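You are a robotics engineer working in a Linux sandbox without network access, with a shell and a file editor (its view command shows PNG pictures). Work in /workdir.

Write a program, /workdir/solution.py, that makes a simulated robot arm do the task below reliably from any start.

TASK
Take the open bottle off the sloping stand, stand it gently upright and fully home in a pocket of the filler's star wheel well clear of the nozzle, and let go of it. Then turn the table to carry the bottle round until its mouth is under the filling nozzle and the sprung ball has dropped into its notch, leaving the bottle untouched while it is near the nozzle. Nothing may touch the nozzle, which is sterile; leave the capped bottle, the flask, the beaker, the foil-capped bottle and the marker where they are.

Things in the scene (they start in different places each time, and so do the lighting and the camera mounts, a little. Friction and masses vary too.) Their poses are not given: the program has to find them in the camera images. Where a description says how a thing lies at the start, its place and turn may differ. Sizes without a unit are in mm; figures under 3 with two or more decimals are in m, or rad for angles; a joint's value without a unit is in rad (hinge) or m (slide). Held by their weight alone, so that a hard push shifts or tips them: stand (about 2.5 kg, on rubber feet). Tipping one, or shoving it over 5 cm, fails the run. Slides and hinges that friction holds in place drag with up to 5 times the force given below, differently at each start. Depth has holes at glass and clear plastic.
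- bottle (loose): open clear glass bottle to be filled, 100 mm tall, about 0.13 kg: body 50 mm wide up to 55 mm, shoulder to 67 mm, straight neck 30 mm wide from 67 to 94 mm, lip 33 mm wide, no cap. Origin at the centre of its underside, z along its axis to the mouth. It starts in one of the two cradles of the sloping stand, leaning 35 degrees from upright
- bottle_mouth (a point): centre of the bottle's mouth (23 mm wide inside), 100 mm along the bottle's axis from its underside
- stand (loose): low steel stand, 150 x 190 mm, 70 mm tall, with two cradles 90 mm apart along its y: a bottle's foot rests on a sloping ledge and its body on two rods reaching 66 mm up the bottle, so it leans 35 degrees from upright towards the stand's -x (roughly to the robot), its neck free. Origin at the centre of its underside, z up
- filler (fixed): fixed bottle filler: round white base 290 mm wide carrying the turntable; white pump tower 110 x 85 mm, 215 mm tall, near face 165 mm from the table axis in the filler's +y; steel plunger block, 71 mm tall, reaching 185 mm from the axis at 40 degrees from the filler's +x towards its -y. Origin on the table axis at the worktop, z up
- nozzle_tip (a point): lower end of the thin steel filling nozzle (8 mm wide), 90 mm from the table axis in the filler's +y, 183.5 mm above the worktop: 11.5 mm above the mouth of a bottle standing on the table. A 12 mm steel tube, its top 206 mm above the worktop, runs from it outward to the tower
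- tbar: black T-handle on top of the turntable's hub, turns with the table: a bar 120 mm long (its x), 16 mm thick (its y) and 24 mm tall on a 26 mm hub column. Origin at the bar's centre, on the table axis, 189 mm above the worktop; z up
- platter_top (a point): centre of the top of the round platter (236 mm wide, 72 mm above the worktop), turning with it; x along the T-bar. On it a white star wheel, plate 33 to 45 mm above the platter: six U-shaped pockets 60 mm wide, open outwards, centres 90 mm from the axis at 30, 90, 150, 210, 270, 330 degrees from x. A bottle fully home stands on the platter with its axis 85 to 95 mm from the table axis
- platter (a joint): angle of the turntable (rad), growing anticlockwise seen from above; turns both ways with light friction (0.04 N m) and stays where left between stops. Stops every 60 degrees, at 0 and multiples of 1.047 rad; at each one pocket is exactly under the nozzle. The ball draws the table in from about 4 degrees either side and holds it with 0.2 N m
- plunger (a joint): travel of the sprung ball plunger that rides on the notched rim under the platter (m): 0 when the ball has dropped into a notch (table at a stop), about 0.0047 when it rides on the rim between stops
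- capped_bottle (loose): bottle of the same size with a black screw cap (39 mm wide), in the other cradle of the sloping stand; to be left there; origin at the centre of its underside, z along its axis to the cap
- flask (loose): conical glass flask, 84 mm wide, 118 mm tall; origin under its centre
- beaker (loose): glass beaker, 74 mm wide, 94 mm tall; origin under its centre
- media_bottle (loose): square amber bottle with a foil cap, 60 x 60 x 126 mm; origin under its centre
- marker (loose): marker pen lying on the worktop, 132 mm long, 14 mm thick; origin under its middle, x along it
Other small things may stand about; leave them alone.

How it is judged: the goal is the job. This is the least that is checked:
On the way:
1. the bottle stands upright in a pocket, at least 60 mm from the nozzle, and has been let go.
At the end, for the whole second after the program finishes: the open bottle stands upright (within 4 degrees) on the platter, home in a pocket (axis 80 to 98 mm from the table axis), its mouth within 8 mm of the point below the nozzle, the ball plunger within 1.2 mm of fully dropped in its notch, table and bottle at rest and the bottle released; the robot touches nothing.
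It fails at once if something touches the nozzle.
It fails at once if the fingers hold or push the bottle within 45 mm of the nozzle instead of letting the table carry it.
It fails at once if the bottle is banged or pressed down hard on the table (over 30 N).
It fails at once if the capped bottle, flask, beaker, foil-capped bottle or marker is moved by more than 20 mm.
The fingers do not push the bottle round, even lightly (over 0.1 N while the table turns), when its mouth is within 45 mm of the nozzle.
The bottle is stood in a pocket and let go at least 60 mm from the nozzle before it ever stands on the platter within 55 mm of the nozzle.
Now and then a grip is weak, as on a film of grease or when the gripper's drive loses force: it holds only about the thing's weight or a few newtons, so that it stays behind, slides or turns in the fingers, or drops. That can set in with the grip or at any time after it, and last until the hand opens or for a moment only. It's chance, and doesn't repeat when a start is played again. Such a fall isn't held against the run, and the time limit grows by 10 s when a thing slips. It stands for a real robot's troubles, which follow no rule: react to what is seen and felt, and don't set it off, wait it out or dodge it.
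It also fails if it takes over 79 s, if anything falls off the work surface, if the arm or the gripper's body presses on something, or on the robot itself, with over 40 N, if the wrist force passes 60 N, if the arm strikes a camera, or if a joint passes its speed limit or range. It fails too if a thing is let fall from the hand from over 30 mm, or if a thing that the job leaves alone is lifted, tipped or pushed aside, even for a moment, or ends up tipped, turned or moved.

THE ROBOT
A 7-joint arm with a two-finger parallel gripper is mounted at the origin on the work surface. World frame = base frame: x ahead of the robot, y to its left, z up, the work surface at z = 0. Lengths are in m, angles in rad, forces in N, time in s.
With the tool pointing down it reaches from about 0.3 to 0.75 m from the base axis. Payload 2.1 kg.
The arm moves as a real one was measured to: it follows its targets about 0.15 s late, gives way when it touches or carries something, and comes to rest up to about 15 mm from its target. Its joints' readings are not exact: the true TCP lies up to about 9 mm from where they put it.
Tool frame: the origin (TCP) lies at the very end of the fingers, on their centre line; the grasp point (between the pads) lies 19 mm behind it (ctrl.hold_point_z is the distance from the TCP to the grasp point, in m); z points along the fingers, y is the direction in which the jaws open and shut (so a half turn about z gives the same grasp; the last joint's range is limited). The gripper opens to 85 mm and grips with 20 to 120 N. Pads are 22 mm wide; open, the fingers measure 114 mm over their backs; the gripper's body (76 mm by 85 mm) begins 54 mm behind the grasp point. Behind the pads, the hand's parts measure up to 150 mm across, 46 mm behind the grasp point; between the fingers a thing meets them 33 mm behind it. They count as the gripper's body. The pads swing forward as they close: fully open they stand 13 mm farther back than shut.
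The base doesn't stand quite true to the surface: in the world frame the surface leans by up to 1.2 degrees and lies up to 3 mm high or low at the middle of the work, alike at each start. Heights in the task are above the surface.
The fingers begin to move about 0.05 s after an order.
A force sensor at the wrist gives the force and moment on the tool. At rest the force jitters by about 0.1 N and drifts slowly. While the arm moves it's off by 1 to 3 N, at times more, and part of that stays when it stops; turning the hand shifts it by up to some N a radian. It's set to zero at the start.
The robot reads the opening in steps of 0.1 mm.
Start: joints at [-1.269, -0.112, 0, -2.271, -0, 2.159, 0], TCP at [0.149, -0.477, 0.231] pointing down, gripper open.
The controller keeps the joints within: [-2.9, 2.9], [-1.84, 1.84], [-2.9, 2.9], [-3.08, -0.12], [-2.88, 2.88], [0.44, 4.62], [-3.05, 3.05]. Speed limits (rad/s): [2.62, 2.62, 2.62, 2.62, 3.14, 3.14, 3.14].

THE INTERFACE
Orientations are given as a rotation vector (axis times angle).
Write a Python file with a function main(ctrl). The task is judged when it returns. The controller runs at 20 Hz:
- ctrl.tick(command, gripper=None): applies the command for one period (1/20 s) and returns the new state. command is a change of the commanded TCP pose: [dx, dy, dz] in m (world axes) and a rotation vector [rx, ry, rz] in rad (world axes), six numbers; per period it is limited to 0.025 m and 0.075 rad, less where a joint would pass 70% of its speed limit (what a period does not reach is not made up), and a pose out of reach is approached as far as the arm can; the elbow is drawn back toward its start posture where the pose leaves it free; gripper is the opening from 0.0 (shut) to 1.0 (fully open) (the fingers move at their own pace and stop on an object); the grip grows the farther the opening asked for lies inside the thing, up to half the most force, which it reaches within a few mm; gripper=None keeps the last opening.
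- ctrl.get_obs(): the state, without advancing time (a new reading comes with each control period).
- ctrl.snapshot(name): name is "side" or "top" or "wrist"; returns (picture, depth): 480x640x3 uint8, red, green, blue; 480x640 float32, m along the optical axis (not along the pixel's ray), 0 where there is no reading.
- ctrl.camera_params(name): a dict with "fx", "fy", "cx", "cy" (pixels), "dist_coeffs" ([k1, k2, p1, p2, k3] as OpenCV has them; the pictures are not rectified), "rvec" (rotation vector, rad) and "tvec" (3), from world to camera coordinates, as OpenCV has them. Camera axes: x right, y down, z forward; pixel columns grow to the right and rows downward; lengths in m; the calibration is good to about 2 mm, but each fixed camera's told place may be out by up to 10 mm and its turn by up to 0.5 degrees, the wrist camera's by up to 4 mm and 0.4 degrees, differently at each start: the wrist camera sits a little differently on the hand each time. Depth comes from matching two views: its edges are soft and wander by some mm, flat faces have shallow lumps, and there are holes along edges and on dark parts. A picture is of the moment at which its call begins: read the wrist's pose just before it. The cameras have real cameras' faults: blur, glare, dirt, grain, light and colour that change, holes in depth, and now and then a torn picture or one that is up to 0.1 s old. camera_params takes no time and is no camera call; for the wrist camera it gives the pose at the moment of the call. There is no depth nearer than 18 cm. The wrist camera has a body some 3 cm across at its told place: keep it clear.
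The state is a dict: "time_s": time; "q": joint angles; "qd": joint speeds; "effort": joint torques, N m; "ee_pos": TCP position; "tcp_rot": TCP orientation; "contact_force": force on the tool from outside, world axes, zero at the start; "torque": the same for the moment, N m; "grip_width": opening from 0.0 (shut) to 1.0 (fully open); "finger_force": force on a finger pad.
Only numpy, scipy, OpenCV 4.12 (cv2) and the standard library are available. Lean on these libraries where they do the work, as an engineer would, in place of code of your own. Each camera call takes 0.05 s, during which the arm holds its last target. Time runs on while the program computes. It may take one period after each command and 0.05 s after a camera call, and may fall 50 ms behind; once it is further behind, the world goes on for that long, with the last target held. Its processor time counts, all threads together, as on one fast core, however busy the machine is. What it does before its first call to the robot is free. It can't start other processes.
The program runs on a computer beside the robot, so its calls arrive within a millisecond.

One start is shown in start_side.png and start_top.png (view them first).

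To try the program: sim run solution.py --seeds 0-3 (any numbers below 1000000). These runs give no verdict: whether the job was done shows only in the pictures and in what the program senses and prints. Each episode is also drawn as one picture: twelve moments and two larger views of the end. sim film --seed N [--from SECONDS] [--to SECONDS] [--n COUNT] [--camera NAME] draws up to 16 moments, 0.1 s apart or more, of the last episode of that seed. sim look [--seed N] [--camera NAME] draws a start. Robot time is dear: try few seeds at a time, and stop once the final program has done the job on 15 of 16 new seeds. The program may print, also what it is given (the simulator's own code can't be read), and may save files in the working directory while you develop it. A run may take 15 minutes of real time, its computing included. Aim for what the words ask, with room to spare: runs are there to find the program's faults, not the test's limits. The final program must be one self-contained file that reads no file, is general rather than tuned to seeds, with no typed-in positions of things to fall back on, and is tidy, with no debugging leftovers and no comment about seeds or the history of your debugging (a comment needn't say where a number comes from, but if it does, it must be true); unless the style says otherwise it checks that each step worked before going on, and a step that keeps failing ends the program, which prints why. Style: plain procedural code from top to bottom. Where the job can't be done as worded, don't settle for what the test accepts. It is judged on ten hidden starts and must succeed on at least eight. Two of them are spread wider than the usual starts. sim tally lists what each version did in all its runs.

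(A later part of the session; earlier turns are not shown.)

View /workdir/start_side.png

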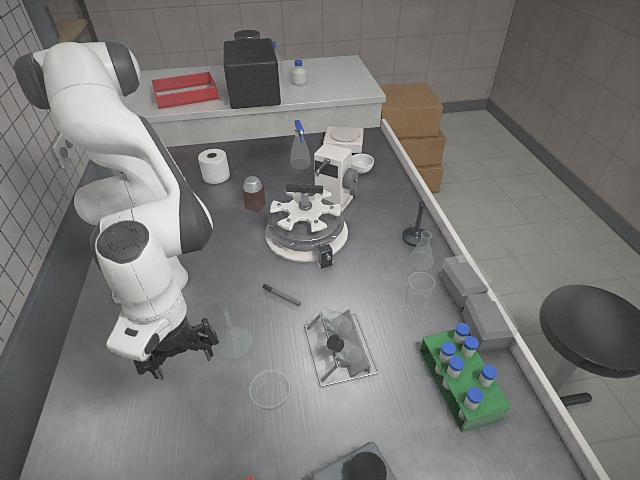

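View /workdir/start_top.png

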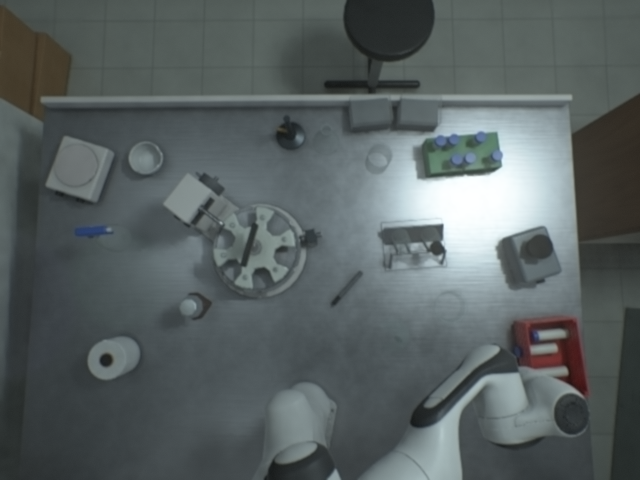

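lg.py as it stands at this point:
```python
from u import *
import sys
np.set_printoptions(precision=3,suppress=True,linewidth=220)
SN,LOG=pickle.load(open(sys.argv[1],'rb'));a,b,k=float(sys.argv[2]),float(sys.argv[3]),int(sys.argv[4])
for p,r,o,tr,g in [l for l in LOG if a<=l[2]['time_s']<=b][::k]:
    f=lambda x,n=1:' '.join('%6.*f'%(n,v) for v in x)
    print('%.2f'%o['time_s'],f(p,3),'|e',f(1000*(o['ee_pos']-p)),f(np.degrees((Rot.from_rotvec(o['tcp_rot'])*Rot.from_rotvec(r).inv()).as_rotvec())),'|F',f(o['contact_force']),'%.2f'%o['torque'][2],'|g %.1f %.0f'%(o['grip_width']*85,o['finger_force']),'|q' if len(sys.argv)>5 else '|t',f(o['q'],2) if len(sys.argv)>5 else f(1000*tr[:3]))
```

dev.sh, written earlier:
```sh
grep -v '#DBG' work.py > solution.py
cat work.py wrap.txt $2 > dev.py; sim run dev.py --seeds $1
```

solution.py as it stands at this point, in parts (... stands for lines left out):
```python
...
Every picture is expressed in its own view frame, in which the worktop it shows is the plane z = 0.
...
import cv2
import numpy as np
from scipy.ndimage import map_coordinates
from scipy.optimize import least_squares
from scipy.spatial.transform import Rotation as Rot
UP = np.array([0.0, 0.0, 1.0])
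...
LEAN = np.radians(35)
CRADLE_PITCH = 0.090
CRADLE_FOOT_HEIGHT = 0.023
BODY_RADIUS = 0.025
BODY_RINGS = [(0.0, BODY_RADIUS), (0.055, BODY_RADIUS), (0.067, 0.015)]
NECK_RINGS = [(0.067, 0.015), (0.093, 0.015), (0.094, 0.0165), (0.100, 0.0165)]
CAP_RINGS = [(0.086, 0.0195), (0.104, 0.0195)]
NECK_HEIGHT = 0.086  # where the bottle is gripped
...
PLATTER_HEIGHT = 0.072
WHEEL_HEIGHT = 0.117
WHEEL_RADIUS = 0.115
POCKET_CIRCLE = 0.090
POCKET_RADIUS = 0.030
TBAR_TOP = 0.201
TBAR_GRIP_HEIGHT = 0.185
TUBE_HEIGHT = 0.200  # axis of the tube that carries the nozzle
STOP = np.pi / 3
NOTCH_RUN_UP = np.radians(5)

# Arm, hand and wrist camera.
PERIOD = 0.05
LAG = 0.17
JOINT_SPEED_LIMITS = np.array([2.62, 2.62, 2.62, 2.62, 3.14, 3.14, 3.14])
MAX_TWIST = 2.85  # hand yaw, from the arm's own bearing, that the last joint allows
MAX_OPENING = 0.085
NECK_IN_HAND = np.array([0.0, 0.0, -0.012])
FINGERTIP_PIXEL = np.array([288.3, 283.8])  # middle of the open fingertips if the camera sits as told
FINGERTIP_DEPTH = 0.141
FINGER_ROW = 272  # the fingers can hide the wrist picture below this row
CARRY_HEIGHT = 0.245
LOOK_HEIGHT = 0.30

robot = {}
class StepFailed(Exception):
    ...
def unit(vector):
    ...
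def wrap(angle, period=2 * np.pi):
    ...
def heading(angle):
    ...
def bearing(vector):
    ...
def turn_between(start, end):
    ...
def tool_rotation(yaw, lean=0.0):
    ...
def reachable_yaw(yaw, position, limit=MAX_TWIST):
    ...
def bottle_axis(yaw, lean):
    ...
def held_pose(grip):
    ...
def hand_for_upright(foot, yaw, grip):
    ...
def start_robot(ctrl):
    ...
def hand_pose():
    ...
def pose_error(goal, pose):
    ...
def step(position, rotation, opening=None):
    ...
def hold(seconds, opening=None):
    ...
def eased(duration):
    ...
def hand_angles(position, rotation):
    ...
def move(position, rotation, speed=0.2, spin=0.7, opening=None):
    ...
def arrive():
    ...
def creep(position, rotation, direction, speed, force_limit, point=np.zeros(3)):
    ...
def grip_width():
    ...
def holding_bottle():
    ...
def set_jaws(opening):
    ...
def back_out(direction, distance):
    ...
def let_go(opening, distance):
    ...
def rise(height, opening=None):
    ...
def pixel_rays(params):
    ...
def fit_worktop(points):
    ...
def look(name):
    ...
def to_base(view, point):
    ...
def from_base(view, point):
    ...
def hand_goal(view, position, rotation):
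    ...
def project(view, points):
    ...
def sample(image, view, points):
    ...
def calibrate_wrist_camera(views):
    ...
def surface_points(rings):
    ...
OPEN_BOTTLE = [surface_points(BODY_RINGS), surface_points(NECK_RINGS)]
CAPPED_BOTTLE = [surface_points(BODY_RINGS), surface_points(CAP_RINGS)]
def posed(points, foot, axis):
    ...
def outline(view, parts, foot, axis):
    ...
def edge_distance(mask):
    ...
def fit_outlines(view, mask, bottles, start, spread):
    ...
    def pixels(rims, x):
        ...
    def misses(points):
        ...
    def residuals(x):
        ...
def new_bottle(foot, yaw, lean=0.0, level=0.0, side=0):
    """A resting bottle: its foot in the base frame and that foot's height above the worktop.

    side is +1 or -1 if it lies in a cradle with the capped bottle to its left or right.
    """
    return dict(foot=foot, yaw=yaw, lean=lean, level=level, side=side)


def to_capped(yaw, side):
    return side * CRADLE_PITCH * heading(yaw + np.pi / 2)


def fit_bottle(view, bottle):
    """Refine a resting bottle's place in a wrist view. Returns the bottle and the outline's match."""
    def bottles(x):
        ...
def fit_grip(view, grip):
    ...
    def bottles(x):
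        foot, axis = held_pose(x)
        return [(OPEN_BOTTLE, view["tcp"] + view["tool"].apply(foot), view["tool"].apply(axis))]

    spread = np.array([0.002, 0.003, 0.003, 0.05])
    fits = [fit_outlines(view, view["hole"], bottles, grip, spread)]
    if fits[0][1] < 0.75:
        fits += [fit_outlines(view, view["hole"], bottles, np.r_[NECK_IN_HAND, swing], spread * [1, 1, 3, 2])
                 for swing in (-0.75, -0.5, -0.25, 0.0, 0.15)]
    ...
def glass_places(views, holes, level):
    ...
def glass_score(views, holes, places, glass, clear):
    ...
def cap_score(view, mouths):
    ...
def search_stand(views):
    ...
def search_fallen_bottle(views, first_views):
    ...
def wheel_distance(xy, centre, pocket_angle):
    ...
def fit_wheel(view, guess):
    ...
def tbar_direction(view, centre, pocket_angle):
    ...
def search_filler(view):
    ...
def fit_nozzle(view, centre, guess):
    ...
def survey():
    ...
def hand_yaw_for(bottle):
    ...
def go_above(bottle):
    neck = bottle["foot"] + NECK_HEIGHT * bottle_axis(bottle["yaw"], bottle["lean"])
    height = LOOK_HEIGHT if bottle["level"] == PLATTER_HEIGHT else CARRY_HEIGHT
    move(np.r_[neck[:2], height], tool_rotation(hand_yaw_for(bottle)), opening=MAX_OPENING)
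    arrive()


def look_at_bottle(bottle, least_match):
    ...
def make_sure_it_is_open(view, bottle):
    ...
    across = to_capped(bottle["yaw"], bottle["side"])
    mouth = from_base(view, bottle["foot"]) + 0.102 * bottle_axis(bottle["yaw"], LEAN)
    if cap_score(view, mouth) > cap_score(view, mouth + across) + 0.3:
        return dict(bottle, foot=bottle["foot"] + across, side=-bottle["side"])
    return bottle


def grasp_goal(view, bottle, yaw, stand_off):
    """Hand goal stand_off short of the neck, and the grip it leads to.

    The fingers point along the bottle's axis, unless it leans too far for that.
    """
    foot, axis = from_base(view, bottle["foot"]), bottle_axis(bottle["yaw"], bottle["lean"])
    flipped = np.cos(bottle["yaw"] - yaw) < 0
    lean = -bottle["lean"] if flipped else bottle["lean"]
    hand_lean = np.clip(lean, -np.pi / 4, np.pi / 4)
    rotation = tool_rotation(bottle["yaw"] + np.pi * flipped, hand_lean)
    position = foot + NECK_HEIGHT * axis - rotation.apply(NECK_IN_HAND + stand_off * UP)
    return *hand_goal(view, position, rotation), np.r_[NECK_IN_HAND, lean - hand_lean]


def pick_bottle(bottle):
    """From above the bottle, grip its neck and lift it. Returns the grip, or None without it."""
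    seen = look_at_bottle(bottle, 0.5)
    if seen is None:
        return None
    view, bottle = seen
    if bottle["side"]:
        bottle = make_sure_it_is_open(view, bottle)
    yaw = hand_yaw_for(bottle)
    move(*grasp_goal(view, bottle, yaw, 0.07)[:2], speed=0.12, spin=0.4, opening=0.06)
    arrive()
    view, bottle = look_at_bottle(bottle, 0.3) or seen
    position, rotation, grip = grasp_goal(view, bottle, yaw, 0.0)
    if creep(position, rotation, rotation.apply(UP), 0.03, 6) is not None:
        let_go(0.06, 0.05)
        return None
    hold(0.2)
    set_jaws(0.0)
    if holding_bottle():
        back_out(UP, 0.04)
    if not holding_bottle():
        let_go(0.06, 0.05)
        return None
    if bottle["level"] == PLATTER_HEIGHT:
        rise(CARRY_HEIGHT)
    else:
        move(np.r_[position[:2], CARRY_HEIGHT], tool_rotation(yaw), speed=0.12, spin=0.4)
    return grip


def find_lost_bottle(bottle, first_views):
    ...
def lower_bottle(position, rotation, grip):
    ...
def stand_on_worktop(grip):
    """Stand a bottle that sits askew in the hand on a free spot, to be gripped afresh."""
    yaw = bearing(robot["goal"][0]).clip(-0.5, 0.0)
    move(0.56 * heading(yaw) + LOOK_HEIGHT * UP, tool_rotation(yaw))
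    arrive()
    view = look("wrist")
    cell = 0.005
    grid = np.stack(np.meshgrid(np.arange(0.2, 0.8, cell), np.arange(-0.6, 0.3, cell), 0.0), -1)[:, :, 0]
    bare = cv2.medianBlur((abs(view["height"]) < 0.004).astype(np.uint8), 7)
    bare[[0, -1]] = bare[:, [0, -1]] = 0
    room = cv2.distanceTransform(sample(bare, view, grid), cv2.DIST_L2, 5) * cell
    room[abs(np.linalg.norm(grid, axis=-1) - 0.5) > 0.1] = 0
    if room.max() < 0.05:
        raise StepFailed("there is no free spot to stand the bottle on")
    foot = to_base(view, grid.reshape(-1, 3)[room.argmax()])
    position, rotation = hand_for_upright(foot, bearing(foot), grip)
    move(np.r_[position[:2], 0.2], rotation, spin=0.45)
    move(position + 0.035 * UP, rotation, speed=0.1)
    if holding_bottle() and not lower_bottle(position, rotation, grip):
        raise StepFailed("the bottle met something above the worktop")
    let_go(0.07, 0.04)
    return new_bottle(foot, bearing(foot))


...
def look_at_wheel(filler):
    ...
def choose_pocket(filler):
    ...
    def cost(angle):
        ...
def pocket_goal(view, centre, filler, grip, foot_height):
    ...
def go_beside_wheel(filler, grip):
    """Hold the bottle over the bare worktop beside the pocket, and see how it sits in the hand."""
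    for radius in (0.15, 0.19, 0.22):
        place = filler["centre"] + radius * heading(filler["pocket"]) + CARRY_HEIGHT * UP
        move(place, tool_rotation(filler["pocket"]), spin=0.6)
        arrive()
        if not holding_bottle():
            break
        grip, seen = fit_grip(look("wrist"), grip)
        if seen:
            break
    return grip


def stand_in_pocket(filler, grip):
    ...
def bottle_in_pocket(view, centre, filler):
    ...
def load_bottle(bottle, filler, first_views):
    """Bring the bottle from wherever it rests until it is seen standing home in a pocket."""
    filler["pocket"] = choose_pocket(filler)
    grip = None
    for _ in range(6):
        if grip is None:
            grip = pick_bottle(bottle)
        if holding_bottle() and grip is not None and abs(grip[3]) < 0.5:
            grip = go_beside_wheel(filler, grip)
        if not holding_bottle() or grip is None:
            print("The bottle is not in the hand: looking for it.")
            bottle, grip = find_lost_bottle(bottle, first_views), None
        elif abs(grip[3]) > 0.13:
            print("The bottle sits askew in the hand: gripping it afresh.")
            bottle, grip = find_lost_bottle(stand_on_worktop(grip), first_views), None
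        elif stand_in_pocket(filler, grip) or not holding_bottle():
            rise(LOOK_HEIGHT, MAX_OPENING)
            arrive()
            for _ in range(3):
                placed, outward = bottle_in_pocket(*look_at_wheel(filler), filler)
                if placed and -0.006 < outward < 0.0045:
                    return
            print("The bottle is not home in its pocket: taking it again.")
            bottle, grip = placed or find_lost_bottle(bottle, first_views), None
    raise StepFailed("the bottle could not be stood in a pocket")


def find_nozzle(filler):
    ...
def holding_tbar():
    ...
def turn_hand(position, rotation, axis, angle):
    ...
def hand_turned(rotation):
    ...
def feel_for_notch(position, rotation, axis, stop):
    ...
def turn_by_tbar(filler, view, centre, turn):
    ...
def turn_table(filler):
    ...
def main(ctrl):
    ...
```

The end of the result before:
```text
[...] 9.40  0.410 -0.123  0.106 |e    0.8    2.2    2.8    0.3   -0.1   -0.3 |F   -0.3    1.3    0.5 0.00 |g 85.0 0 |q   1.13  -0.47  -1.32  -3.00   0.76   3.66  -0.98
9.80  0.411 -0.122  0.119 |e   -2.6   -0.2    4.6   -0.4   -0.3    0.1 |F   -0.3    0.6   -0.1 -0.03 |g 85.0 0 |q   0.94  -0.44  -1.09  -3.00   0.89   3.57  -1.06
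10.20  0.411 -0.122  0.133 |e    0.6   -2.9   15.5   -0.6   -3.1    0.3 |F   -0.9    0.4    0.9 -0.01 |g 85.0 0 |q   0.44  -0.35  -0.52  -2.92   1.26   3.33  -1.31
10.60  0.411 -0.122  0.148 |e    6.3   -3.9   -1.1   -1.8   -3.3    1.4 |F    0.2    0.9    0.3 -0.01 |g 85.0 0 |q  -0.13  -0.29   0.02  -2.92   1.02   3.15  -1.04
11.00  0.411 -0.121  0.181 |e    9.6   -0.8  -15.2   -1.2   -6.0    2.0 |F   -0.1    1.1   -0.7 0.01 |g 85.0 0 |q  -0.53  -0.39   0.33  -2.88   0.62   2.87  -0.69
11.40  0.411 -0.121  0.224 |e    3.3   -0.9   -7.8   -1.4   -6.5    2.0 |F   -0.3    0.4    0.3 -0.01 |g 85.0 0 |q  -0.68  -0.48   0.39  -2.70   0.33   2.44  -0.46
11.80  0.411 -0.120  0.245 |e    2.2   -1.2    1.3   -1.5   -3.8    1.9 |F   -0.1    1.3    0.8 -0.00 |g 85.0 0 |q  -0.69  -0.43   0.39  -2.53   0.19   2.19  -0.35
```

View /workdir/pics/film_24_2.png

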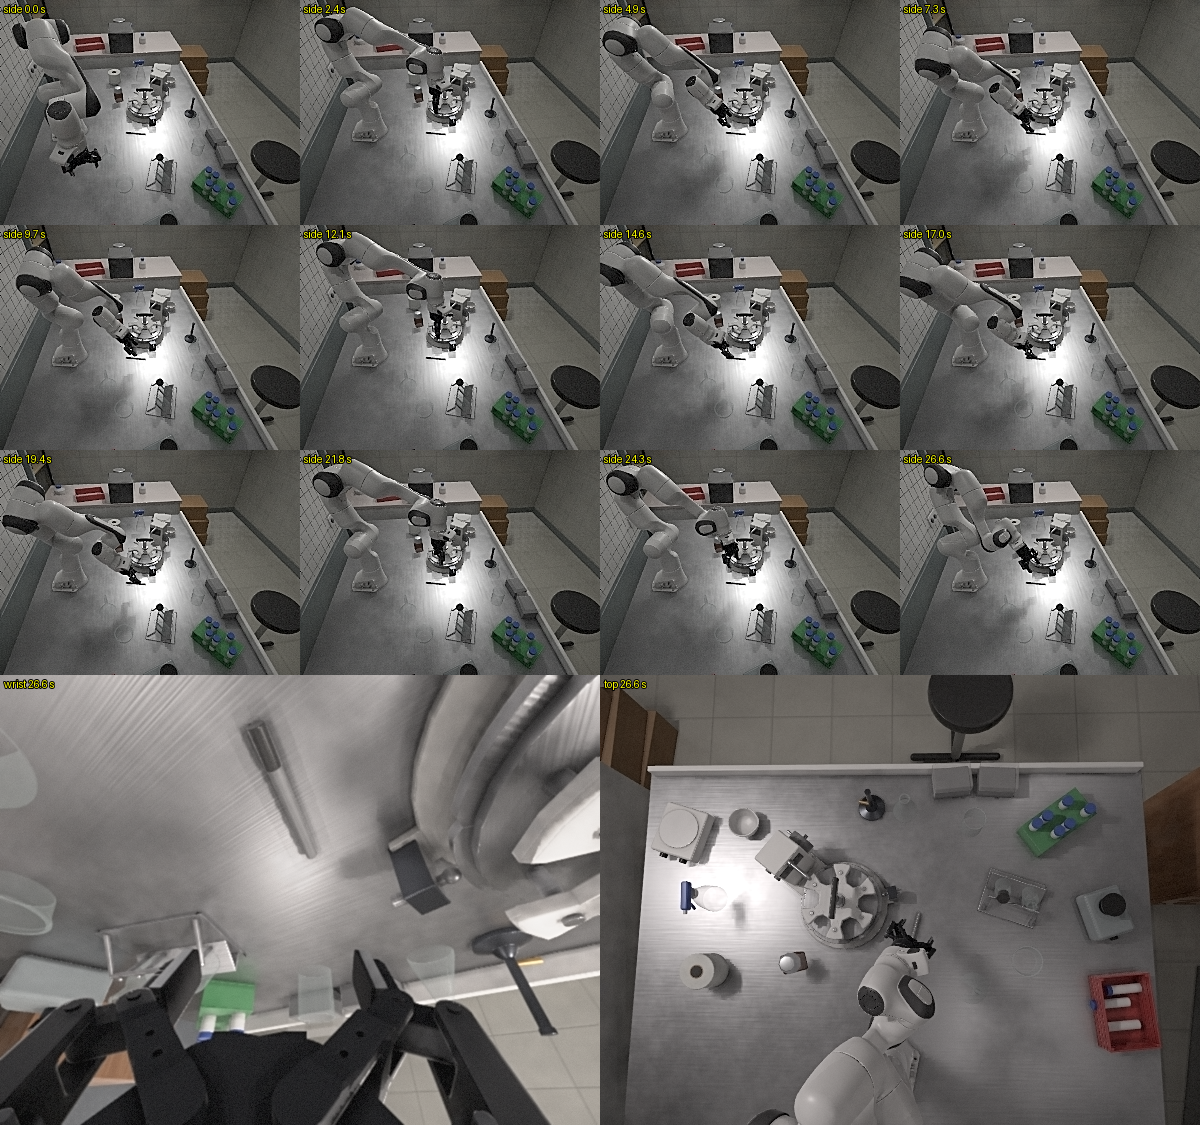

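```bash
cd /workdir; python3 - <<'E'
s=open('work.py').read()
def rep(a,b,new):
    global s
    i=s.index(a);j=s.index(b,i);s=s[:i]+new+s[j:]
rep('def grasp_goal','def pick_bottle','''def plan_grip(bottle):
    """How to take the neck: the hand's extra half turn (0 or pi), its lean, and the grip that gives.

    The fingers point along the bottle's axis, unless that would lay the hand too low or fold the
    wrist in towards the robot's base.
    """
    yaw = hand_yaw_for(bottle)
    flip, lean = (0.0, bottle["lean"]) if np.cos(bottle["yaw"] - yaw) > 0 else (np.pi, -bottle["lean"])
    for hand_lean in np.linspace(np.clip(lean, -np.pi / 4, np.pi / 4), 0, 20):
        wrist = neck_of(bottle) + (STAND_OFF + NECK_TO_WRIST) * bottle_axis(yaw, hand_lean)
        if np.linalg.norm(wrist[:2]) > LEAST_WRIST_RADIUS:
            break
    return flip, hand_lean, np.r_[NECK_IN_HAND, lean - hand_lean]


def grasp_goal(view, bottle, flip, lean, stand_off):
    """Hand goal stand_off short of gripping the neck."""
    rotation = tool_rotation(bottle["yaw"] + flip, lean)
    neck = neck_of(dict(bottle, foot=from_base(view, bottle["foot"])))
    return hand_goal(view, neck - rotation.apply(NECK_IN_HAND + stand_off * UP), rotation)


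''')
s=s.replace('''    yaw = hand_yaw_for(bottle)
    move(*grasp_goal(view, bottle, yaw, 0.07)[:2], speed=0.12, spin=0.4, opening=0.06)
    arrive()
    view, bottle = look_at_bottle(bottle, 0.3) or seen
    position, rotation, grip = grasp_goal(view, bottle, yaw, 0.0)
''','''    flip, lean, grip = plan_grip(bottle)
    move(*grasp_goal(view, bottle, flip, lean, STAND_OFF), speed=0.12, spin=0.4, opening=0.06)
    arrive()
    view, bottle = look_at_bottle(bottle, 0.3) or (view, bottle)
    position, rotation = grasp_goal(view, bottle, flip, lean, 0.0)
''').replace("tool_rotation(yaw), speed=0.12, spin=0.4)\n    return grip",'tool_rotation(bottle["yaw"] + flip), speed=0.12, spin=0.4)\n    return grip')
s=s.replace('''    neck = bottle["foot"] + NECK_HEIGHT * bottle_axis(bottle["yaw"], bottle["lean"])
    height''','''    height''').replace("move(np.r_[neck[:2], height]","move(np.r_[neck_of(bottle)[:2], height]")
s=s.replace('''def to_capped''','''def neck_of(bottle):
    return bottle["foot"] + NECK_HEIGHT * bottle_axis(bottle["yaw"], bottle["lean"])


def to_capped''')
s=s.replace("MAX_OPENING = 0.085\n","NECK_TO_WRIST = 0.28\nLEAST_WRIST_RADIUS = 0.33  # nearer the base axis than this the arm folds into itself\nSTAND_OFF = 0.07\nMAX_OPENING = 0.085\n")
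s=s.replace("0.0, 0.15)]","0.0, 0.25)]")
s=s.replace("room[abs(np.linalg.norm(grid, axis=-1) - 0.5) > 0.1] = 0","best_radius = 0.5 - 0.09 * grip[3]  # farther out if the hand will lean towards the robot\n    room[abs(np.linalg.norm(grid, axis=-1) - best_radius) > 0.06] = 0")
s=s.replace("elif abs(grip[3]) > 0.13:","elif not -0.13 < grip[3] < 0.45:")
s=s.replace("        if holding_bottle() and grip is not None and abs(grip[3]) < 0.5:\n","        if holding_bottle() and grip is not None and abs(grip[3]) < 0.45:\n")
open('work.py','w').write(s)
E
cat > inj_lean.txt <<'E'
LEAST_WRIST_RADIUS=0.455
E
cat > inj_stay.txt <<'E'
_bo=back_out;_n=[0]
def back_out(d,dist):
    _n[0]+=1
    if _n[0]==1:
        hold(.15,0.04); _bo(d,dist); set_jaws(0.); return
    _bo(d,dist)
_pg=pocket_goal;_k=[0]
def pocket_goal(view,centre,filler,grip,h):
    _k[0]+=1
    return _pg(view,centre+(0.009*heading(filler["pocket"]) if _k[0]<=3 else 0),filler,grip,h)
E
cat > inj_drop.txt <<'E'
_st=step;_d=[0]
def step(p,r,opening=None):
    if _d[0]==0 and holding_bottle() and robot["state"]["finger_force"]>30 and p[2]>.24 and p[1]>-.2:
        _d[0]=1;print("INJECT drop",p)
    if 0<_d[0]<7:
        opening=0.045 if _d[0]<6 else 0.;_d[0]+=1
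    _st(p,r,opening)
E
F='grep -v -e wheel -e drawn'; bash dev.sh 11 inj_lean.txt | $F;  bash dev.sh 20 inj_stay.txt | $F; bash dev.sh 2 inj_drop.txt | $F
```

```text
seed 11: ran (40.78 s, 0.33 s of it while the program computed)
  peaks (forces smoothed over 0.04 s; joint_speed as a share of its limit): {'wrist_N': 10.48, 'joint_speed': 0.51}
  printed:
      0.1 stand 2.2898 {'foot': array([ 0.5846, -0.3353,  0.0244]), 'yaw': np.float64(-0.2617993877991494), 'lean': np.float64(0.6108652381980153), 'level': 0.023, 'side': -1}
      3.0 cal [-0.0012 -0.0018]
      3.0 bottle [ 0.5825 -0.3387 -0.2021] 1.0
      3.0 caps 0.0 1.0
      5.0 bottle [ 0.5845 -0.3323 -0.1912] 0.7903
      8.3 at [-0.001   0.0007  0.0015 -0.0031  0.0033  0.0073]
      8.7 grip 0.0284 59.492 [-3.8514  2.3286  2.1493]
     13.3 held [-0.0019 -0.0003 -0.013   0.0802] [ 0.005  -0.0003  0.0727] 0.9787
     19.9 touch 0.0104 [-0.      0.     -0.0004  0.0011  0.     -0.0012]
     23.1 bottle [ 0.5119 -0.021  -0.9337] 0.6667
     23.1 in pocket 0.0007 -0.0013 0.6667
     25.2 remaining 103.1344 False
     30.8 bar 0.0147 [-0.5421  1.0474  2.5776]
     36.7 notch 0.7539 0.1293 0.3697
     39.4 remaining -0.0717 True
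     39.4 bottle [0.5119 0.123  0.8668] 0.3696
     39.4 in pocket -0.0068 0.0007 0.3696
     39.4 Done: the bottle stands under the nozzle.
    data/r_22135646.pkl
1 run
seed 20: ran (72.28 s, 0.38 s of it while the program computed)
  peaks (forces smoothed over 0.04 s; joint_speed as a share of its limit): {'wrist_N': 6.95, 'joint_speed': 0.65}
  printed:
      0.1 stand 2.2443 {'foot': array([ 0.4745, -0.3103,  0.0297]), 'yaw': np.float64(-0.2617993877991494), 'lean': np.float64(0.6108652381980153), 'level': 0.023, 'side': 1}
      2.6 cal [ 0.0002 -0.0001]
      2.6 bottle [ 0.4631 -0.3071 -0.2949] 0.9753
      2.6 caps 0.0 0.6667
      4.8 bottle [ 0.4649 -0.3012 -0.2941] 0.8475
      8.2 at [-0.0003  0.0003  0.0009 -0.0004 -0.0026 -0.    ]
      8.6 grip 0.0281 59.6382 [-4.8675 -0.0042  1.0998]
     12.5 The bottle is not in the hand: looking for it.
     14.4 bottle [ 0.463  -0.307  -0.2967] 0.9753
     14.4 bottle [ 0.463  -0.3071 -0.2992] 0.9506
     14.4 caps 0.0 0.8333
     16.6 bottle [ 0.4643 -0.3009 -0.2914] 0.8364
     20.0 at [-0.001   0.0005  0.0021 -0.0003 -0.0028 -0.0001]
     20.4 grip 0.0282 59.3927 [-5.0667  0.2038  1.3554]
     26.1 held [-0.002  -0.0002 -0.0127  0.0433] [ 0.0017 -0.0002  0.0732] 1.0
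     32.9 touch 0.0076 [-0.0001 -0.0003  0.0024 -0.0004  0.0006  0.0019]
     36.2 bottle [ 0.5504  0.1321 -1.3881] 0.7763
     36.2 in pocket 0.0099 0.0001 0.7763
     36.2 bottle [ 0.5503  0.1323 -1.3865] 0.75
     36.2 in pocket 0.0096 -0.0 0.75
     36.3 bottle [ 0.5503  0.1319 -1.3873] 0.7763
     36.3 in pocket 0.01 -0.0001 0.7763
     36.3 The bottle is not home in its pocket: taking it again.
     36.3 bottle [ 0.5504  0.1321 -1.3873] 0.7763
     37.4 bottle [ 0.5492  0.1353 -1.3873] 0.6833
     40.3 at [-0.0002 -0.0001  0.0009 -0.0001  0.0003  0.002 ]
     40.7 grip 0.0281 59.3608 [0.1559 0.0872 0.1654]
     43.2 held [-0.001  -0.0003 -0.0138 -0.0056] [-0.0015 -0.0003  0.0722] 1.0
     50.0 touch 0.0111 [-0.0002  0.0003 -0.0012  0.      0.0005 -0.0007]
     53.2 bottle [ 0.55    0.1421 -1.3828] 0.6351
     53.2 in pocket 0.001 0.0003 0.6351
     54.4 remaining 153.265 False
     60.2 bar 0.0143 [-3.9361 -2.8384  3.1433]
     68.2 notch 0.417 0.1046 0.3351
     70.9 remaining -0.0785 True
     70.9 bottle [0.5586 0.3258 1.2862] 0.6951
     70.9 in pocket 0.0028 0.003 0.6951
     70.9 Done: the bottle stands under the nozzle.
    data/r_22152697.pkl
1 run
seed 2: ran (64.86 s, 0.36 s of it while the program computed)
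  peaks (forces smoothed over 0.04 s; joint_speed as a share of its limit): {'wrist_N': 17.63, 'joint_speed': 0.48}
  printed:
      0.1 stand 2.3586 {'foot': array([ 0.5394, -0.4554,  0.0223]), 'yaw': np.float64(-0.2617993877991494), 'lean': np.float64(0.6108652381980153), 'level': 0.023, 'side': 1}
      2.7 cal [-0.0004 -0.0018]
      2.7 bottle [ 0.5195 -0.4615 -0.2942] 1.0
      2.7 caps 0.0 1.0
      4.9 bottle [ 0.521  -0.4556 -0.2947] 0.8485
      8.3 at [-0.0012  0.0007  0.0016  0.0011 -0.0005  0.0005]
      8.7 grip 0.0282 59.7364 [-2.5541  2.0693  2.5703]
     12.9 INJECT drop [ 0.4735 -0.1877  0.2482]
     14.5 The bottle is not in the hand: looking for it.
     17.5 fallen 1.685 {'foot': array([0.4019, 0.0172, 0.0294]), 'yaw': np.float64(5.585053606381854), 'lean': 1.5707963267948966, 'level': 0.025, 'side': 0}
     20.9 bottle [0.407  0.0025 5.6166] 1.0
     22.7 bottle [0.406  0.0105 5.6303] 1.0
     27.5 The bottle is not in the hand: looking for it.
     29.5 bottle [0.4079 0.0033 5.6177] 1.0
     29.6 bottle [0.4073 0.0037 5.6167] 1.0
     31.3 bottle [0.407  0.0127 5.6507] 1.0
     36.0 The bottle is not in the hand: looking for it.
     38.0 bottle [0.408  0.0033 5.6085] 1.0
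     38.1 bottle [0.4086 0.0036 5.6209] 1.0
     39.8 bottle [0.4057 0.0104 5.6214] 1.0
     44.5 The bottle is not in the hand: looking for it.
     46.5 bottle [0.4083 0.0033 5.6153] 1.0
     46.6 bottle [0.4083 0.0037 5.6206] 1.0
     48.3 bottle [0.4057 0.0106 5.6244] 1.0
     53.0 The bottle is not in the hand: looking for it.
     55.0 bottle [0.4082 0.0035 5.6171] 1.0
     55.1 bottle [0.4082 0.0039 5.6184] 1.0
     56.8 bottle [0.4047 0.0093 5.6086] 1.0
     61.5 The bottle is not in the hand: looking for it.
     63.5 bottle [0.4086 0.0041 5.6268] 1.0
     63.5 Stopped: the bottle could not be stood in a pocket
    data/r_22167456.pkl
1 run
```

```bash
cd /workdir; python3 lg.py data/r_22167456.pkl 22.5 27 3 q; sim film --seed 2 --from 22.5 --to 26.5 --n 8 --camera wrist;  sim film --seed 2 --from 12.8 --to 26 --n 12 --camera side
```

```text
22.51  0.334  0.061  0.089 |e   -6.6    7.8   -0.9    1.9    1.4    0.9 |F   -0.2    0.2    0.2 -0.01 |g 60.0 0 |q  -0.01  -0.33   0.26  -2.94   0.16   2.64   0.75
22.66  0.334  0.061  0.089 |e   -6.3    7.8   -0.8    1.9    1.3    0.9 |F    0.1    0.2   -0.0 -0.01 |g 60.0 0 |q  -0.01  -0.33   0.26  -2.94   0.16   2.64   0.75
22.86  0.334  0.061  0.089 |e   -6.3    7.8   -0.8    1.9    1.3    0.9 |F   -0.0    0.3    0.1 -0.00 |g 60.0 0 |q  -0.01  -0.33   0.26  -2.94   0.16   2.64   0.75
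23.01  0.336  0.063  0.089 |e   -8.3    6.1   -0.4    1.3    1.3    0.1 |F   -0.4    0.2   -0.3 -0.01 |g 60.0 0 |q  -0.01  -0.33   0.26  -2.94   0.16   2.64   0.75
23.16  0.336  0.063  0.087 |e   -5.0    6.3    2.0    1.2    0.7    0.3 |F    0.0    0.3    0.4 0.00 |g 60.0 0 |q  -0.01  -0.33   0.26  -2.94   0.16   2.65   0.75
23.31  0.334  0.063  0.086 |e   -1.7    6.1    3.9    1.0    0.3    0.7 |F    0.1    0.5    0.3 0.00 |g 60.0 0 |q  -0.01  -0.33   0.26  -2.94   0.15   2.66   0.76
23.46  0.334  0.063  0.084 |e   -1.4    5.2    4.5    0.6    0.2    0.7 |F   -0.0    0.5    0.4 -0.00 |g 60.0 0 |q  -0.01  -0.33   0.27  -2.95   0.13   2.67   0.77
23.61  0.334  0.063  0.080 |e   -2.1    3.0    5.1    0.1    0.0    0.5 |F    0.3    0.6    0.2 -0.01 |g 60.0 0 |q  -0.02  -0.32   0.28  -2.95   0.12   2.68   0.78
23.76  0.335  0.064  0.076 |e   -1.5    1.3    6.6   -0.1   -0.1    0.2 |F    0.1    0.7    0.4 0.00 |g 60.0 0 |q  -0.03  -0.31   0.29  -2.95   0.11   2.69   0.79
23.91  0.334  0.064  0.072 |e   -0.9    0.8    6.9   -0.2   -0.1    0.0 |F   -0.2    0.4    0.4 -0.00 |g 60.0 0 |q  -0.04  -0.29   0.29  -2.95   0.10   2.71   0.80
24.06  0.335  0.064  0.067 |e   -1.0    0.6    6.6   -0.2   -0.1   -0.1 |F    0.1    0.4    0.1 -0.01 |g 60.0 0 |q  -0.04  -0.27   0.30  -2.95   0.10   2.73   0.81
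24.21  0.335  0.064  0.063 |e   -0.8   -0.0    6.4   -0.2   -0.0   -0.1 |F    0.3    0.3    0.5 -0.01 |g 60.0 0 |q  -0.05  -0.25   0.30  -2.95   0.09   2.75   0.81
24.36  0.335  0.064  0.058 |e   -0.7   -0.3    6.3   -0.1   -0.0   -0.1 |F   -0.1    0.4    0.1 0.00 |g 60.0 0 |q  -0.06  -0.23   0.30  -2.95   0.09   2.77   0.81
24.51  0.335  0.064  0.054 |e   -0.7   -0.2    6.4   -0.1   -0.0   -0.0 |F    0.0    0.2    0.1 -0.01 |g 60.0 0 |q  -0.06  -0.21   0.31  -2.95   0.08   2.79   0.82
24.66  0.335  0.064  0.049 |e   -0.7   -0.4    6.4   -0.1   -0.0   -0.0 |F    0.2    0.3    0.3 -0.00 |g 60.0 0 |q  -0.07  -0.19   0.31  -2.95   0.06   2.81   0.83
24.81  0.336  0.064  0.045 |e   -0.8   -0.8    6.4   -0.2   -0.1    0.0 |F    0.0    0.6   -0.0 0.00 |g 60.0 0 |q  -0.08  -0.17   0.31  -2.95   0.05   2.83   0.84
24.96  0.336  0.064  0.040 |e   -1.1   -0.9    6.4   -0.2   -0.1    0.0 |F    0.3    0.8   -0.1 -0.01 |g 60.0 0 |q  -0.09  -0.15   0.32  -2.95   0.04   2.85   0.85
25.11  0.336  0.064  0.036 |e   -1.5   -0.9    6.4   -0.2   -0.1    0.0 |F    0.1    0.4   -0.3 -0.01 |g 60.0 0 |q  -0.10  -0.13   0.32  -2.95   0.02   2.87   0.86
25.26  0.337  0.064  0.031 |e   -2.1   -0.2    6.4   -0.3   -0.2    0.1 |F    0.2    0.3   -0.3 0.00 |g 60.0 0 |q  -0.10  -0.11   0.32  -2.95  -0.01   2.89   0.88
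25.41  0.337  0.063  0.027 |e   -2.0    1.0    6.8   -0.3   -0.2    0.1 |F   -0.3    0.8    0.0 -0.00 |g 60.0 0 |q  -0.10  -0.09   0.32  -2.95  -0.04   2.90   0.90
25.56  0.337  0.063  0.022 |e   -0.9    0.4    7.2   -0.2   -0.1    0.1 |F    0.1    0.1    0.5 -0.01 |g 60.0 0 |q  -0.10  -0.07   0.31  -2.94  -0.07   2.92   0.92
25.71  0.337  0.063  0.018 |e   -0.3   -1.3    7.1   -0.1   -0.0   -0.0 |F   -0.1    0.2    0.5 -0.00 |g 60.0 0 |q  -0.10  -0.05   0.29  -2.94  -0.10   2.93   0.94
25.86  0.337  0.063  0.020 |e    1.2   -2.6    4.3   -0.4   -0.4    0.3 |F   -6.8   -0.4   10.9 0.17 |g 60.0 0 |q  -0.10  -0.05   0.28  -2.94  -0.13   2.94   0.96
26.01  0.337  0.063  0.020 |e    1.2   -2.7    4.3   -0.4   -0.4    0.3 |F   -6.6   -0.5   10.4 0.15 |g 60.0 0 |q  -0.10  -0.05   0.28  -2.94  -0.13   2.94   0.96
26.16  0.338  0.060  0.024 |e    0.0    0.0    0.0   -0.3   -0.4    0.2 |F   -6.5   -0.6    8.9 0.15 |g 60.0 0 |q  -0.09  -0.05   0.27  -2.94  -0.13   2.94   0.96
26.31  0.338  0.060  0.024 |e   -0.0    0.0    0.0   -0.3   -0.4    0.2 |F   -5.4   -0.1    7.1 0.15 |g 60.0 0 |q  -0.08  -0.05   0.25  -2.94  -0.13   2.94   0.96
26.46  0.338  0.061  0.032 |e    0.7    0.1   -7.0   -0.1   -0.4   -0.1 |F   -1.0   -0.0    0.4 -0.00 |g 60.0 0 |q  -0.06  -0.05   0.24  -2.94  -0.12   2.94   0.95
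26.61  0.337  0.061  0.039 |e    3.4    0.2  -11.2    0.3   -0.6   -0.5 |F    0.3    0.5   -0.3 -0.00 |g 60.0 0 |q  -0.04  -0.06   0.22  -2.94  -0.08   2.93   0.92
26.76  0.336  0.061  0.046 |e    4.5   -0.0  -11.5    0.2   -0.4   -0.4 |F    0.3    0.2   -0.1 -0.00 |g 60.0 0 |q  -0.02  -0.09   0.21  -2.94  -0.06   2.90   0.90
26.91  0.335  0.061  0.052 |e    4.3    0.3   -9.7   -0.1   -0.2   -0.3 |F   -0.1    0.5   -0.1 -0.01 |g 60.0 0 |q   0.00  -0.12   0.20  -2.94  -0.04   2.86   0.90
picture: /workdir/pics/part_0_2.png
picture: /workdir/pics/part_1_2.png
```

View /workdir/pics/part_0_2.png

View /workdir/pics/part_1_2.png

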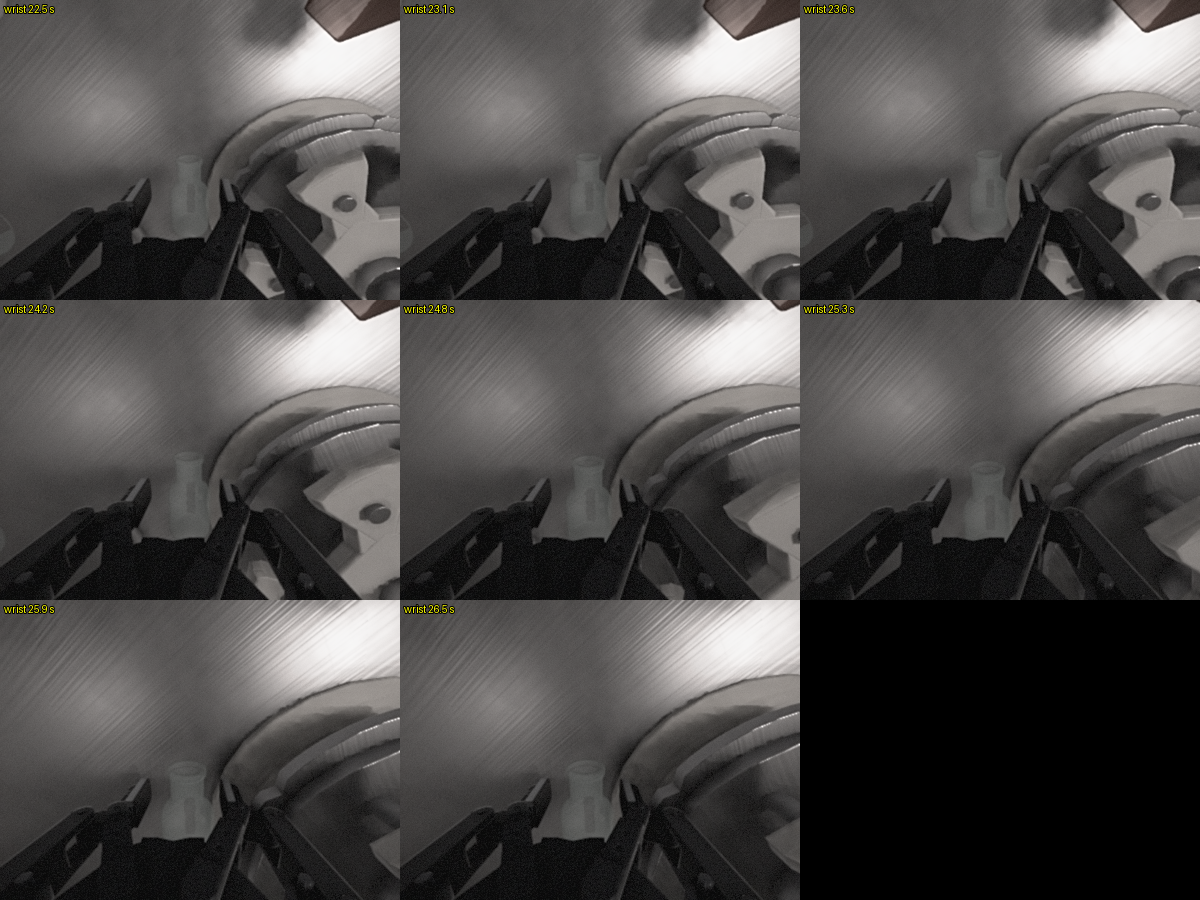

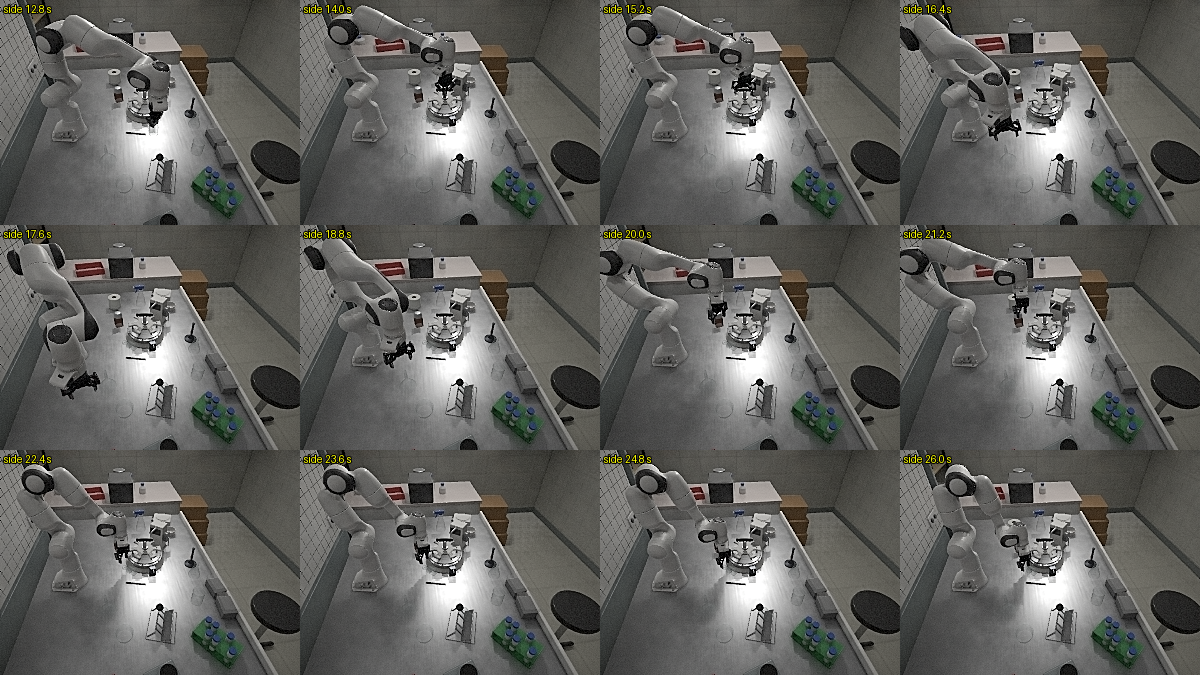

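```bash
cd /workdir; python3 - <<'E'
s=open('work.py').read()
s=s.replace('''    return flip, hand_lean, np.r_''','''    if abs(lean - hand_lean) > 1.15:
        raise StepFailed("the bottle lies too near the robot's base to be stood up again")
    return flip, hand_lean, np.r_''')
s=s.replace("STAND_OFF), speed=0.12, spin=0.4, opening=0.06)","STAND_OFF), speed=0.12, spin=0.4, opening=opening)")
s=s.replace("    flip, lean, grip = plan_grip(bottle)\n","    flip, lean, grip = plan_grip(bottle)\n    opening = 0.048 if bottle[\"lean\"] > LEAN else 0.06  # a fallen bottle may lie close to something\n")
s=s.replace('''    if creep(position, rotation, rotation.apply(UP), 0.03, 6) is not None:
        let_go(0.06, 0.05)
''','''    short = creep(position, rotation, rotation.apply(UP), 0.03, 6)
    if short is not None and short > 0.008:
        let_go(opening, 0.05)
''').replace('''    if not holding_bottle():
        let_go(0.06, 0.05)''','''    if not holding_bottle():
        let_go(opening, 0.05)''')
open('work.py','w').write(s)
E
sed 's/p\[2\]>.24 and p\[1\]>-.2:/p[2]>.24 and p[1]>-.3:/' inj_drop.txt > inj_drop2.txt
F='grep -v -e wheel -e drawn -e \sstand\s'; bash dev.sh 2-3 inj_drop2.txt | $F;bash dev.sh 13 inj_drop2.txt | $F
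```

```text
seed 2: ran (21.71 s, 0.31 s of it while the program computed)
  peaks (forces smoothed over 0.04 s; joint_speed as a share of its limit): {'wrist_N': 3.47, 'joint_speed': 0.48}
  printed:
      2.6 cal [-0.0004 -0.0018]
      2.7 bottle [ 0.5194 -0.4616 -0.2983] 1.0
      2.7 caps 0.0 1.0
      4.8 bottle [ 0.5209 -0.4555 -0.2946] 0.8529
      8.2 at [-0.0006  0.0006  0.0008  0.0011 -0.0005  0.0004]
      8.6 grip 0.0282 60.0028 [-2.5825  1.9514  2.544 ]
     12.4 INJECT drop [ 0.4768 -0.2921  0.2469]
     14.4 The bottle is not in the hand: looking for it.
     17.4 fallen 1.7667 {'foot': array([ 0.4625, -0.1221,  0.028 ]), 'yaw': np.float64(5.410520681182422), 'lean': 1.5707963267948966, 'level': 0.025, 'side': 0}
     20.4 bottle [ 0.4654 -0.14    5.4027] 1.0
     20.4 Stopped: the bottle lies too near the robot's base to be stood up again
    data/r_22177704.pkl
seed 3: stopped at 44.12 s: the arm or the gripper's body pressed on something with over 40 N (gripper body on platter_c26) (44.12 s, 0.31 s of it while the program computed)
  peaks (forces smoothed over 0.04 s; joint_speed as a share of its limit): {'wrist_N': 58.33, 'joint_speed': 0.72}
  printed:
      2.4 cal [ 0.0002 -0.0001]
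      2.5 bottle [ 0.4808 -0.4601 -0.4975] 1.0
      2.5 caps 0.0 0.5
      4.8 bottle [ 0.4819 -0.4535 -0.5013] 0.831
      8.5 at [ 0.0018  0.0026  0.0014  0.0011 -0.0031  0.0024]
      8.9 grip 0.0281 59.0972 [-2.7236  2.601   1.0184]
     13.0 INJECT drop [ 0.5251 -0.2955  0.2468]
     15.3 The bottle is not in the hand: looking for it.
     19.2 fallen 1.8667 {'foot': array([ 0.6076, -0.1254,  0.0308]), 'yaw': np.float64(4.1887902047863905), 'lean': 1.5707963267948966, 'level': 0.025, 'side': 0}
     23.0 bottle [ 0.6198 -0.1295  4.2614] 0.9744
     25.5 bottle [ 0.6218 -0.1217  4.2688] 0.9828
     27.8 The bottle is not in the hand: looking for it.
     31.4 bottle [ 0.6188 -0.1287  4.2669] 1.0
     31.5 bottle [ 0.6189 -0.1297  4.2653] 1.0
     33.9 bottle [ 0.6218 -0.1218  4.275 ] 0.9836
     37.4 The bottle is not in the hand: looking for it.
     40.2 bottle [ 0.6184 -0.1292  4.2611] 1.0
     40.3 bottle [ 0.6181 -0.1289  4.263 ] 1.0
    data/r_22183498.pkl
2 run
seed 13: ran (82.91 s, 0.36 s of it while the program computed)
  peaks (forces smoothed over 0.04 s; joint_speed as a share of its limit): {'wrist_N': 7.11, 'joint_speed': 0.52}
  printed:
      2.8 cal [-0.0014 -0.0003]
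      2.8 bottle [ 0.5796 -0.4178 -0.0751] 1.0
      2.8 caps 0.0 0.8333
      4.9 bottle [ 0.5797 -0.4115 -0.0646] 0.7937
      8.1 at [-0.0008  0.0006  0.0012  0.001   0.0002  0.0019]
      8.5 grip 0.0281 60.647 [-2.4741 -0.5659  1.218 ]
     12.2 INJECT drop [ 0.5651 -0.2981  0.2463]
     14.9 The bottle is not in the hand: looking for it.
     18.9 fallen 1.2533 {'foot': array([ 0.5518, -0.1074,  0.0277]), 'yaw': np.float64(1.2217304763960306), 'lean': 1.5707963267948966, 'level': 0.025, 'side': 0}
     23.0 bottle [ 0.5608 -0.0789  1.3182] 0.5667
     25.4 bottle [ 0.5502 -0.0855  1.3676] 0.4043
     28.4 at [ 0.     -0.0002  0.0004  0.0022  0.0027  0.0025]
     28.7 grip 0.0357 50.7671 [ 1.9124 -3.5944 -0.0693]
     32.1 The bottle sits askew in the hand: gripping it afresh.
     34.9 room 0.124
     40.5 touch None [-0.0001 -0.0007  0.0078 -0.0027  0.0023  0.0049]
     44.9 bottle [ 0.3476 -0.262  -0.6476] 1.0
     44.9 bottle [ 0.3476 -0.2621 -0.6476] 1.0
     46.3 bottle [ 0.35   -0.2574 -0.6476] 1.0
     49.4 at [-0.0009  0.0009  0.0019 -0.001  -0.0024 -0.0004]
     49.8 grip 0.0281 59.3202 [ 0.6434 -0.2882  0.9563]
     55.2 held [-0.0014 -0.0016 -0.0129  0.0139] [-0.0002 -0.0016  0.0731] 1.0
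     62.0 touch 0.0093 [-0.0001 -0.0001  0.0008 -0.0006  0.0003  0.001 ]
     65.1 bottle [ 0.6432  0.2104 -0.7821] 0.6389
     65.1 in pocket -0.0004 0.0 0.6389
     67.1 remaining 105.6047 False
     72.7 bar 0.0145 [-0.5857 -1.6054  3.3575]
     78.8 notch 0.841 0.0074 0.2241
     81.4 remaining -0.2352 True
     81.4 bottle [0.6194 0.3531 1.0605] 0.3214
     81.4 in pocket -0.001 0.0038 0.3214
     81.4 Done: the bottle stands under the nozzle.
    data/r_22202328.pkl
1 run
```

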